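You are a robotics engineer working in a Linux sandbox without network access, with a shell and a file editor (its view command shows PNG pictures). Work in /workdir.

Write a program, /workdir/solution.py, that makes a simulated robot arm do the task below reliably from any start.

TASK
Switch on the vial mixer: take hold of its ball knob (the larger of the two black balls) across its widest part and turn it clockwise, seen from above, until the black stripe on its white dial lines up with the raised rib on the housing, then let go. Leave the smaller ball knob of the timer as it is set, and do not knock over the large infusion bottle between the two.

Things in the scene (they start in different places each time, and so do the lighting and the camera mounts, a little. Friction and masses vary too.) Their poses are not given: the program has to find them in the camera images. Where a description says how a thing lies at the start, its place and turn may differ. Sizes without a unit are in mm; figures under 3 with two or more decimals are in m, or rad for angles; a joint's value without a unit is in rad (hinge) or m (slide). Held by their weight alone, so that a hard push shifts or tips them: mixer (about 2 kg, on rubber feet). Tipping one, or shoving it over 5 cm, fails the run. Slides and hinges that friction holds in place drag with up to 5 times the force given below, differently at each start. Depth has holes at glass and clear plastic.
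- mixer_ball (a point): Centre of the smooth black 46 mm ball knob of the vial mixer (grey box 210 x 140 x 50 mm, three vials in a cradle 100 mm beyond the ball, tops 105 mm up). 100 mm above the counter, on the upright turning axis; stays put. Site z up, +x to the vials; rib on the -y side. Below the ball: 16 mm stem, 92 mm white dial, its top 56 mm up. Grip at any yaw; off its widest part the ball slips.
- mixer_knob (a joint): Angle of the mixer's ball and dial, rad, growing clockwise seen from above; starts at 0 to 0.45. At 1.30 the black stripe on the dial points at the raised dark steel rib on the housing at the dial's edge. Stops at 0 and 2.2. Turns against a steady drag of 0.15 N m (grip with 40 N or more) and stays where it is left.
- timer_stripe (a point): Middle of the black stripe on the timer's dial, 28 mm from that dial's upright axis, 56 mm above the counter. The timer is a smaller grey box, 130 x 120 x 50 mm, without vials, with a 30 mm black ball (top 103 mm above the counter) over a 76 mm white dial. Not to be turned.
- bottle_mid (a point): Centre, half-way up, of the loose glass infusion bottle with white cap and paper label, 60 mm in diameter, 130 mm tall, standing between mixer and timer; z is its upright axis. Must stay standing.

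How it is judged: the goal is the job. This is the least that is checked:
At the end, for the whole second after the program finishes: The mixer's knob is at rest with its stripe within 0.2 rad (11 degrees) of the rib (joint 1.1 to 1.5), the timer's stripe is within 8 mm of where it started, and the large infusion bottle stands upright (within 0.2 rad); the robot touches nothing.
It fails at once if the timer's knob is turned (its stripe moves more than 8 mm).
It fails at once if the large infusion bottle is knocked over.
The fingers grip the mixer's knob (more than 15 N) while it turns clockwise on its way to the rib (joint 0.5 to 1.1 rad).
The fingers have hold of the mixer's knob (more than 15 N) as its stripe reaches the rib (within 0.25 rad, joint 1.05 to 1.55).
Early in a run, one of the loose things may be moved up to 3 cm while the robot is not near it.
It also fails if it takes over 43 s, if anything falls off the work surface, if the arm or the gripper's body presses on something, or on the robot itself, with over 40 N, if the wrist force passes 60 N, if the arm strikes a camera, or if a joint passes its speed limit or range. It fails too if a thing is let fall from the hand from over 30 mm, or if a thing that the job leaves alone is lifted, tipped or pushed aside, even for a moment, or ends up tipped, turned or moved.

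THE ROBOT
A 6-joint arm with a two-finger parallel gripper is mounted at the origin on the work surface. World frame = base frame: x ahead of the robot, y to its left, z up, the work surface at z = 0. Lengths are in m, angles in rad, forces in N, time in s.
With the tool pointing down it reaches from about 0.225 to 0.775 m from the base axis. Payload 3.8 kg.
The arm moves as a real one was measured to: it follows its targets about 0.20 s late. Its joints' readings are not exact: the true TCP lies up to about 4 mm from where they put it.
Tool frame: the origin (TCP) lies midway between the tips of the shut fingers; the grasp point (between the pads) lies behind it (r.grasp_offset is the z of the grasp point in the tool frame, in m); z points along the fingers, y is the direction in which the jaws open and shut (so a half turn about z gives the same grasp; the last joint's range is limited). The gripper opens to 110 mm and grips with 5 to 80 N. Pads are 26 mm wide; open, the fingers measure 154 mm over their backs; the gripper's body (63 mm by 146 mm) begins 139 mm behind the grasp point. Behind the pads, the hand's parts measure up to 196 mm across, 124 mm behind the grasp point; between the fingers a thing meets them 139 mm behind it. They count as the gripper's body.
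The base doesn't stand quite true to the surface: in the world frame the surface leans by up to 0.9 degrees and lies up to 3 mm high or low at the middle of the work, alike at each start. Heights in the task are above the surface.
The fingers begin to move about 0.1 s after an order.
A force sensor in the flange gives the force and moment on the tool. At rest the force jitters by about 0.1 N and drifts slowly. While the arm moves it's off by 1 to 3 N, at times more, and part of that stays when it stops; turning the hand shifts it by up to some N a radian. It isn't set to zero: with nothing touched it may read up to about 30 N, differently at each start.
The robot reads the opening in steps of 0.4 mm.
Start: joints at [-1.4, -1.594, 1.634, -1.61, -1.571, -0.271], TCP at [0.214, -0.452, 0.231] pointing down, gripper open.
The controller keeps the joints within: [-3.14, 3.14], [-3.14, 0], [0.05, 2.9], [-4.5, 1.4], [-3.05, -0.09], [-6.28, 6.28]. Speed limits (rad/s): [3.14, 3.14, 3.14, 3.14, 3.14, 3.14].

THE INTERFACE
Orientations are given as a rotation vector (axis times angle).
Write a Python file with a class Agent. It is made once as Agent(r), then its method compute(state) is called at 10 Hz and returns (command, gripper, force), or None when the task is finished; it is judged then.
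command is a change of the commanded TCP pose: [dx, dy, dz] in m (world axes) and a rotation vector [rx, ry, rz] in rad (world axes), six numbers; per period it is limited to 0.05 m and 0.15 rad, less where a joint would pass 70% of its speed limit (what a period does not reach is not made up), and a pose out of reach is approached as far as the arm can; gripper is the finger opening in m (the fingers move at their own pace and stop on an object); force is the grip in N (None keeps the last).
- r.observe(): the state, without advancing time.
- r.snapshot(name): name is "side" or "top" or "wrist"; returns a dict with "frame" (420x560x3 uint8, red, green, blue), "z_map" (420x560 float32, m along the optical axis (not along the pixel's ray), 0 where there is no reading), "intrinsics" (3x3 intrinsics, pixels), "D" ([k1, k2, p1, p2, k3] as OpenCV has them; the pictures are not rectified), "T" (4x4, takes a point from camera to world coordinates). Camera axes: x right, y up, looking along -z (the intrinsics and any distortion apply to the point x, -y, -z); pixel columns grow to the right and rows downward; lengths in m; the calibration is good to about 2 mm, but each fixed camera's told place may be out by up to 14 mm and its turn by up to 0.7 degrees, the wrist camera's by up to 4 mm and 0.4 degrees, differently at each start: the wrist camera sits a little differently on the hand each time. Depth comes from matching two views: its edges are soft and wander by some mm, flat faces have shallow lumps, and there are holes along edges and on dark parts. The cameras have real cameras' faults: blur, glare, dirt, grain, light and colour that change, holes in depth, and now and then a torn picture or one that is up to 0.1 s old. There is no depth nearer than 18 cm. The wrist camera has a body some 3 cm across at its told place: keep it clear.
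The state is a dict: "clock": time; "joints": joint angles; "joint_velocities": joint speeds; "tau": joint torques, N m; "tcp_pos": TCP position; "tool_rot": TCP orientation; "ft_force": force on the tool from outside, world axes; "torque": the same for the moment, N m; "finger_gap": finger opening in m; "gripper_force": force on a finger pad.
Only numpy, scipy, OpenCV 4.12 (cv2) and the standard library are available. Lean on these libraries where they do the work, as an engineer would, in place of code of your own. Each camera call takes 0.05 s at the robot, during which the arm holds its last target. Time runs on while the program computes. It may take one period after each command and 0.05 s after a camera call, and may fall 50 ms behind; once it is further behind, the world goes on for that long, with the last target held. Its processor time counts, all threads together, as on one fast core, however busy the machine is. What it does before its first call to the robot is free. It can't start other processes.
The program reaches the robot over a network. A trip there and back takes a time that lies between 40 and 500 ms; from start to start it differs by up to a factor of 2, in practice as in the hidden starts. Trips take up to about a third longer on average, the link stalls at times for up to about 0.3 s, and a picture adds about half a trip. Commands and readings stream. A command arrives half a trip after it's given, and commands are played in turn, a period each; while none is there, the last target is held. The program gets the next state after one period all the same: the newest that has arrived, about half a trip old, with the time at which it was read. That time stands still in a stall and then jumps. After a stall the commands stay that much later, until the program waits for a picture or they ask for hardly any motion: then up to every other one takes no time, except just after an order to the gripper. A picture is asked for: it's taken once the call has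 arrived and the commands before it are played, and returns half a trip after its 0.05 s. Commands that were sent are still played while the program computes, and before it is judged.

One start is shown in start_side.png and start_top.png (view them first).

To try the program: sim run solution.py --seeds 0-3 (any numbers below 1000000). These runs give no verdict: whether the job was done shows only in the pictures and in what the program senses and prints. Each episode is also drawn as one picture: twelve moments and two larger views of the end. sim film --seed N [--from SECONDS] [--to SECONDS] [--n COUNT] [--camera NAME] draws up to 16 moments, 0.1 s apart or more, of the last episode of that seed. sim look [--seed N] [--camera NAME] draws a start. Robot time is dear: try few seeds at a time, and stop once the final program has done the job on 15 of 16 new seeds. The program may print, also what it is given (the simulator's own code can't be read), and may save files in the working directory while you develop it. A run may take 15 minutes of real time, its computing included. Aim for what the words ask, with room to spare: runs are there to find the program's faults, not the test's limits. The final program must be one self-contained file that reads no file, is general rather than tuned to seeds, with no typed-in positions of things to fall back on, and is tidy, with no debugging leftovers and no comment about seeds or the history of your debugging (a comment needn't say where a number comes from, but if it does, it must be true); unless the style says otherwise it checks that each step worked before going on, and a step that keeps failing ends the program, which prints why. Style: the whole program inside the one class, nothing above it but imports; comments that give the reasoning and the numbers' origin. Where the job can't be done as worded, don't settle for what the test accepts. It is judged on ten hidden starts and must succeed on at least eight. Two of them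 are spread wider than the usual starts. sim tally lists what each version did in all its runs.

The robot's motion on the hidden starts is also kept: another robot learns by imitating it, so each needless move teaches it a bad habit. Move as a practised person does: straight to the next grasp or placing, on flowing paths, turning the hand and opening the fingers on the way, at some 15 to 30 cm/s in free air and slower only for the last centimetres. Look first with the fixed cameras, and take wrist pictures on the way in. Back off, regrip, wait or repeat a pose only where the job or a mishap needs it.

View /workdir/start_side.png

View /workdir/start_top.png

```bash
cd /workdir; ls -la; sim --help; sim run --help; sim look --help; sim film --help; python3 -V; nproc
```

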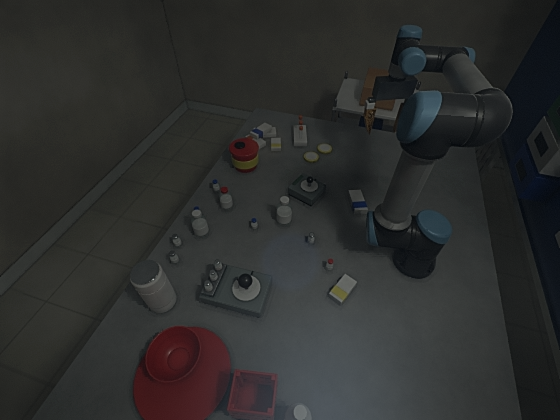

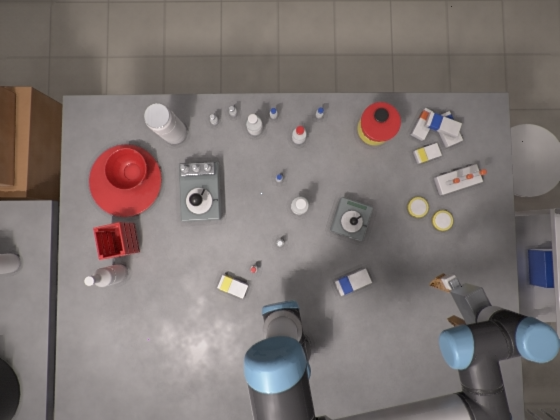

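```text
total 484
drwxr-xr-x  3 agent agent   4096 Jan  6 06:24 .
drwxr-xr-x 23 root  root    4096 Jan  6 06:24 ..
drwxr-xr-x  2 agent agent   4096 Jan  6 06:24 pics
-rw-r--r--  1 agent agent 249745 Jan  1  1970 start_side.png
-rw-r--r--  1 agent agent 232531 Jan  1  1970 start_top.png
usage: sim [-h] {run,look,film,tally} ...

positional arguments:
  {run,look,film,tally}

options:
  -h, --help            show this help message and exit
usage: sim run [-h] [--seeds SEEDS] [--film] program

positional arguments:
  program

options:
  -h, --help     show this help message and exit
  --seeds SEEDS
  --film
usage: sim look [-h] [--seed SEED] [--camera CAMERA]

options:
  -h, --help       show this help message and exit
  --seed SEED
  --camera CAMERA
usage: sim film [-h] [--seed SEED] [--from START] [--to STOP] [--n N]
                [--camera CAMERA]

options:
  -h, --help       show this help message and exit
  --seed SEED
  --from START
  --to STOP
  --n N
  --camera CAMERA
Python 3.13.15
4
```

```bash
cd /workdir; ls pics; for s in 1 2 3 4 5 6; do sim look --seed $s --camera top; done; sim look --seed 1 --camera wrist; sim tally; ls pics
```

```bash
cd /workdir; mkdir -p data; cat > grab.py <<'E'
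import numpy as np, pickle, time
class Agent:
    def __init__(s,r):
        s.r=r
    def compute(s,st):
        print(st, s.r.grasp_offset, [a for a in dir(s.r) if a[0]!='_'])
        d={}
        for n in ['top','side','wrist']:
            d[n]=s.r.snapshot(n); print(n, s.r.observe()['clock'])
        d['st']=st
        import glob
        k=len(glob.glob('data/g*.pkl'))
        pickle.dump(d,open('data/g%d_%d.pkl'%(k,int(abs(st['ft_force'][0])*1000)),'wb'))
        for n in ['top','side','wrist']:
            print({k:v for k,v in d[n].items() if k not in('frame','z_map')})
        return None
E
sim run grab.py --seeds 0-0; ls data
```

```text
picture: /workdir/pics/look_1.png
picture: /workdir/pics/look_2.png
picture: /workdir/pics/look_3.png
picture: /workdir/pics/look_4.png
picture: /workdir/pics/look_5.png
picture: /workdir/pics/look_6.png
picture: /workdir/pics/look_7.png
no runs yet
look_1.png
look_2.png
look_3.png
look_4.png
look_5.png
look_6.png
look_7.png
```

```text
seed 0: ran (1.92 s)
  peaks (forces smoothed over 0.04 s; joint_speed as a share of its limit): {'wrist_N': 0.03, 'joint_speed': 0.0}
  printed:
    {'clock': 0.0, 'joints': array([-1.400304, -1.594296,  1.6338  , -1.610304, -1.5708  , -0.271308]), 'joint_velocities': array([ 0.00056652, -0.00033843, -0.0012808 , -0.00027311, -0.0012461 ,
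           -0.00014295]), 'tau': array([ 3.59974425e-01, -2.36336000e+01, -2.45372225e+01, -2.81472239e+00,
            3.64797096e-02,  7.25039427e-03]), 'tcp_pos': array([ 0.21378633, -0.45198961,  0.23110148]), 'tool_rot': array([-1.68072606e+00, -2.65419718e+00,  8.14944482e-06]), 'ft_force': array([  8.83692453,  17.12835747, -28.6991702 ]), 'torque': array([ 0.62919241, -0.57364939, -0.14732468]), 'gripper_force': 0.0, 'finger_gap': 0.11062999999999999} -0.0189 ['MotionError', 'grasp_offset', 'observe', 'snapshot']
    top 0.15
    side 0.3833
    wrist 0.575
    {'intrinsics': array([[341.50375,   0.     , 284.65375],
           [  0.     , 341.0225 , 210.17375],
           [  0.     ,   0.     ,   1.     ]]), 'D': array([-0.05142,  0.05872, -0.00047,  0.00085, -0.01933]), 'T': array([[-0.01299051,  0.99806167, -0.06086167,  0.44404907],
           [-0.99989385, -0.01256446,  0.00737779,  0.01143945],
           [ 0.0065988 ,  0.06095105,  0.99811894,  1.25250903],
           [ 0.        ,  0.        ,  0.        ,  1.        ]])}
    {'intrinsics': array([[304.71 ,   0.   , 283.595],
           [  0.   , 304.71 , 213.175],
           [  0.   ,   0.   ,   1.   ]]), 'D': array([0., 0., 0., 0., 0.]), 'T': array([[-0.95131426,  0.25079733, -0.17916999,  0.3028493 ],
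           [-0.30667457, -0.71199843,  0.63167155,  0.72735696],
           [ 0.03085279,  0.65586503,  0.75424742,  0.96222644],
           [ 0.        ,  0.        ,  0.        ,  1.        ]])}
    {'intrinsics': array([[369.36666667,   0.        , 276.93333333],
           [  0.        , 369.36666667, 209.61666667],
           [  0.        ,   0.        ,   1.        ]]), 'D': array([0.043, 0.   , 0.   , 0.   , 0.   ]), 'T': array([[-9.04344742e-01,  4.13578523e-01,  1.05420081e-01,
             2.64938104e-01],
           [-4.26802661e-01, -8.76163570e-01, -2.24001980e-01,
            -5.20276618e-01],
           [-2.77173806e-04, -2.47568584e-01,  9.68870332e-01,
             4.52921465e-01],
           [ 0.00000000e+00,  0.00000000e+00,  0.00000000e+00,
             1.00000000e+00]])}
1 run
g0_8836.pkl
```

```bash
cd /workdir; cat > m.py <<'E'
import cv2,numpy as np,pickle,glob
ims=[cv2.imread(f'pics/look_{i}.png') for i in range(1,7)]
print(ims[0].shape)
cv2.imwrite('t.png',np.vstack([np.hstack(ims[:3]),np.hstack(ims[3:])]))
d=pickle.load(open(glob.glob('data/g0*')[0],'rb'))
rows=[]
for n in ['top','side','wrist']:
    z=d[n]['z_map']; lo,hi={'top':(1.05,1.35),'side':(.6,1.5),'wrist':(.2,.6)}[n]
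    c=cv2.applyColorMap(np.clip((z-lo)/(hi-lo)*255,0,255).astype('u1'),cv2.COLORMAP_TURBO);c[z==0]=0
    rows.append(np.vstack([d[n]['frame'][...,::-1],c]))
cv2.imwrite('t2.png',np.hstack(rows))
E
python3 m.py
```

View /workdir/t.png

View /workdir/t2.png

```text
(420, 560, 3)
```

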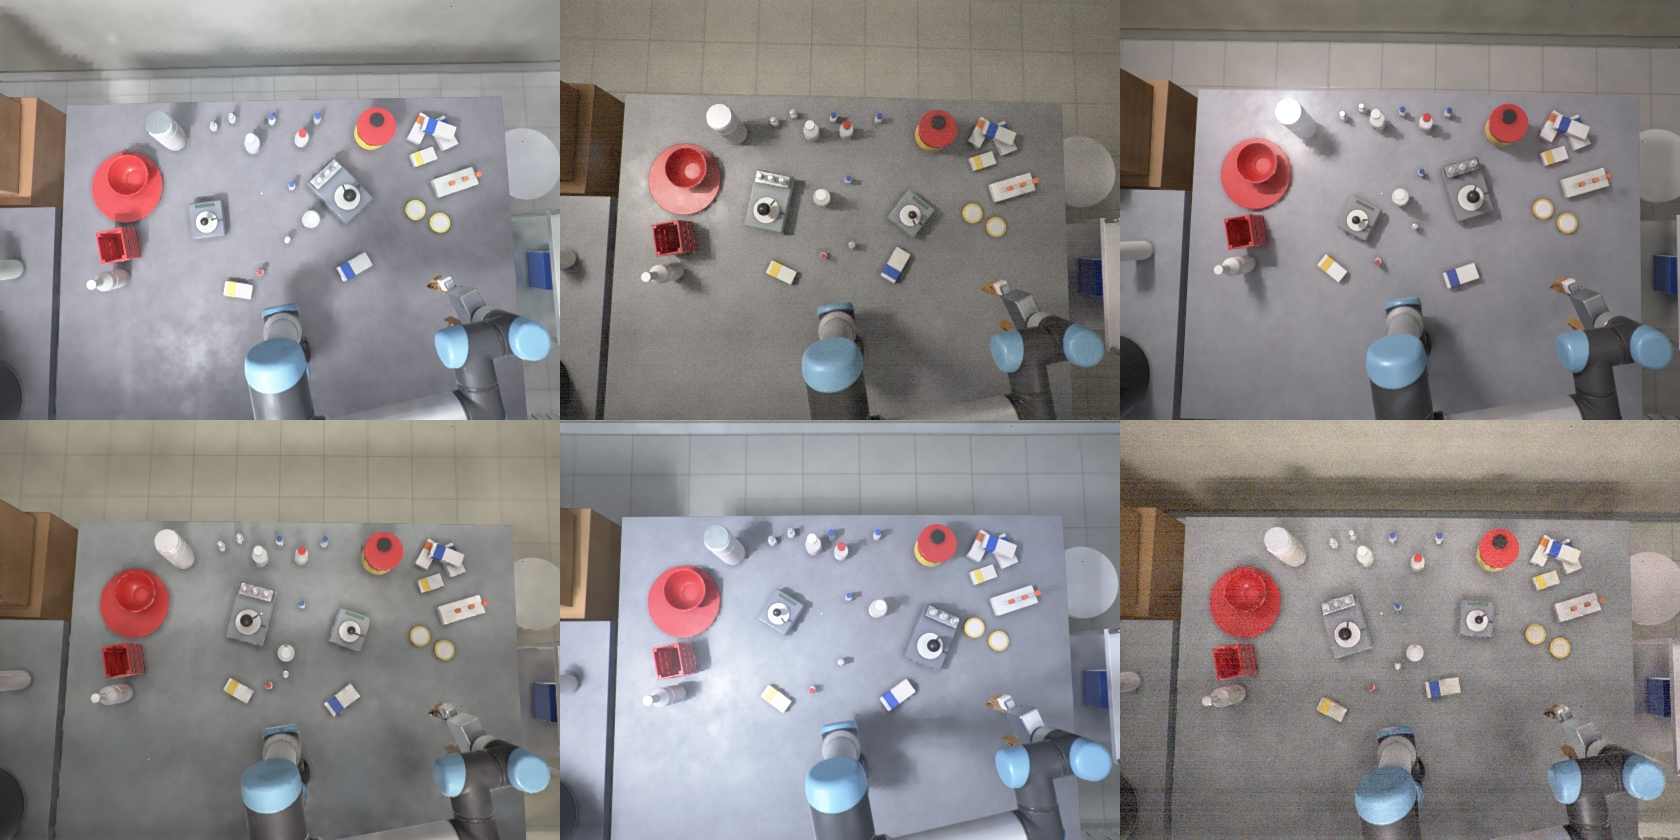

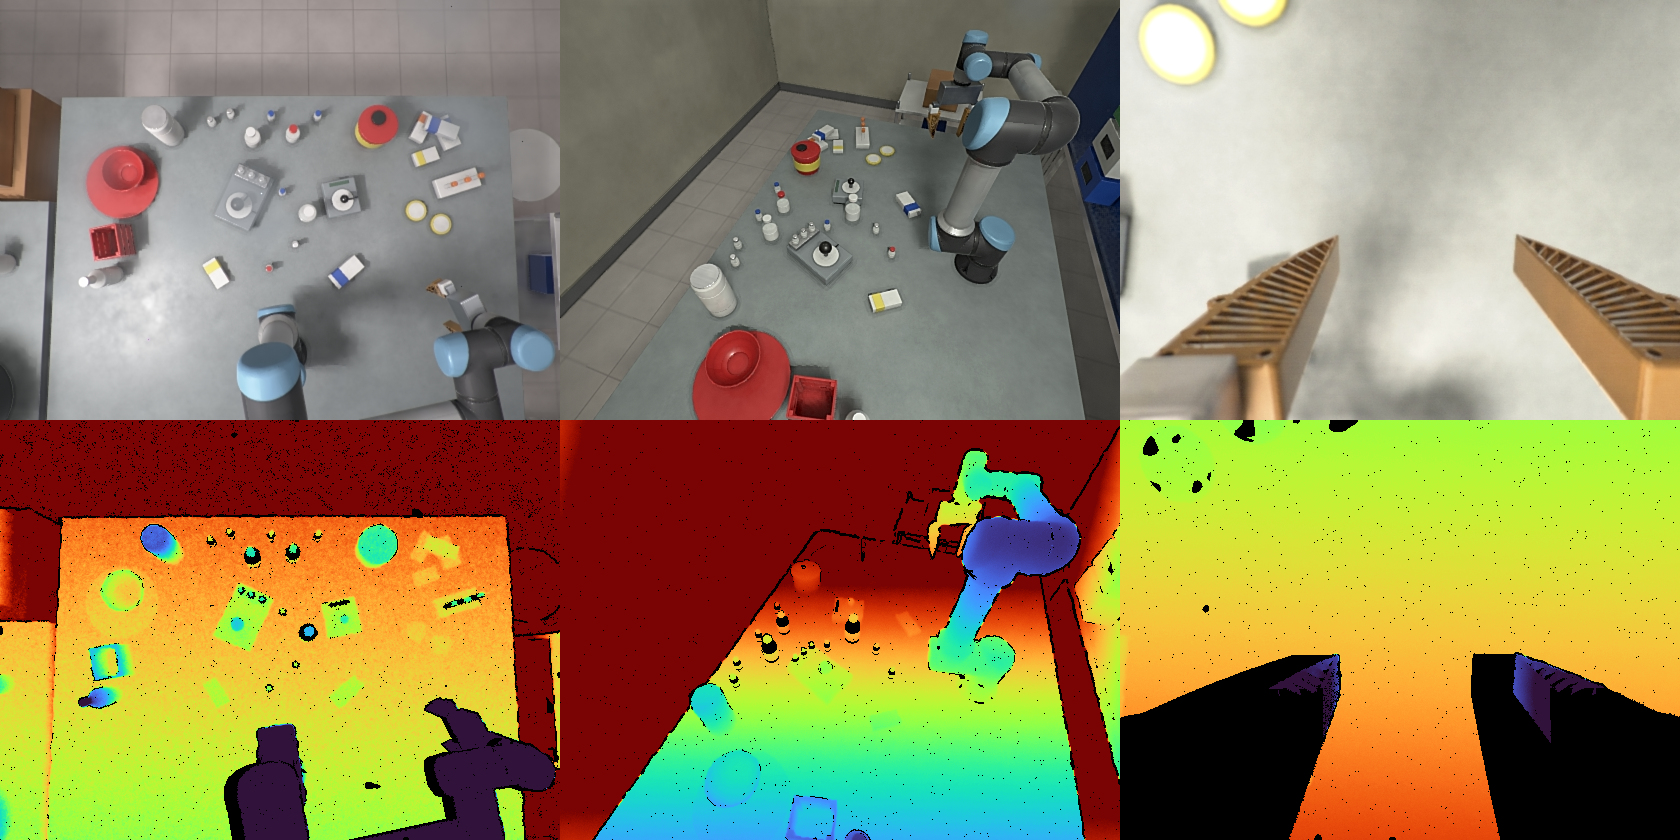

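```bash
cd /workdir; cat > m.py <<'E'
import cv2,numpy as np,pickle,glob
from scipy.spatial.transform import Rotation as Ro
d=pickle.load(open(glob.glob('data/g0*')[0],'rb'))
st=d['st'];R=Ro.from_rotvec(st['tool_rot']).as_matrix();print(R)
T=d['wrist']['T'];print(R.T@(T[:3,3]-st['tcp_pos']),R.T@T[:3,:3])
def cloud(s):
    v,u=np.nonzero(s['z_map']>0)
    n=cv2.undistortPoints(np.c_[u,v].astype('f8')[:,None],s['intrinsics'],s['D'])[:,0]
    z=s['z_map'][v,u]
    return np.c_[n[:,0]*z,-n[:,1]*z,-z]@s['T'][:3,:3].T+s['T'][:3,3],s['frame'][v,u]
import matplotlib; matplotlib.use('agg'); import matplotlib.pyplot as plt
f,a=plt.subplots(2,1,figsize=(16,16))
for n,ax in zip(['top','side'],a):
    P,c=cloud(d[n]); m=(P[:,0]>.25)&(P[:,0]<.8)&(abs(P[:,1])<.5);P=P[m]
    k=abs(P[:,2])<.03
    for t in(.015,.008,.005):
        A=np.c_[P[:,:2],np.ones(len(P))];co=np.linalg.lstsq(A[k],P[k,2])[0];h=P[:,2]-A@co;k=abs(h)<t
    print(co,h[k].std())
    o=np.argsort(h);s=ax.scatter(-P[o,1],P[o,0],c=h[o],vmin=-.01,vmax=.14,cmap='turbo',s=14,marker='s');ax.set_aspect(1);plt.colorbar(s)
plt.tight_layout();plt.savefig('t.png')
E
python3 m.py
```

```text
[[-4.27567623e-01  9.03983367e-01 -2.99672486e-06]
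 [ 9.03983367e-01  4.27567623e-01 -4.24317235e-06]
 [-2.55445470e-06 -4.52323254e-06 -1.00000000e+00]]
[-0.08360172  0.01704204 -0.22181985] [[ 8.46025061e-04 -9.68869448e-01 -2.47570753e-01]
 [-9.99999602e-01 -7.49948632e-04 -4.82376882e-04]
 [ 2.81694876e-04  2.47571062e-01 -9.68869697e-01]]
Traceback (most recent call last):
  File "/workdir/m.py", line 11, in <module>
    import matplotlib; matplotlib.use('agg'); import matplotlib.pyplot as plt
    ^^^^^^^^^^^^^^^^^
ModuleNotFoundError: No module named 'matplotlib'
```

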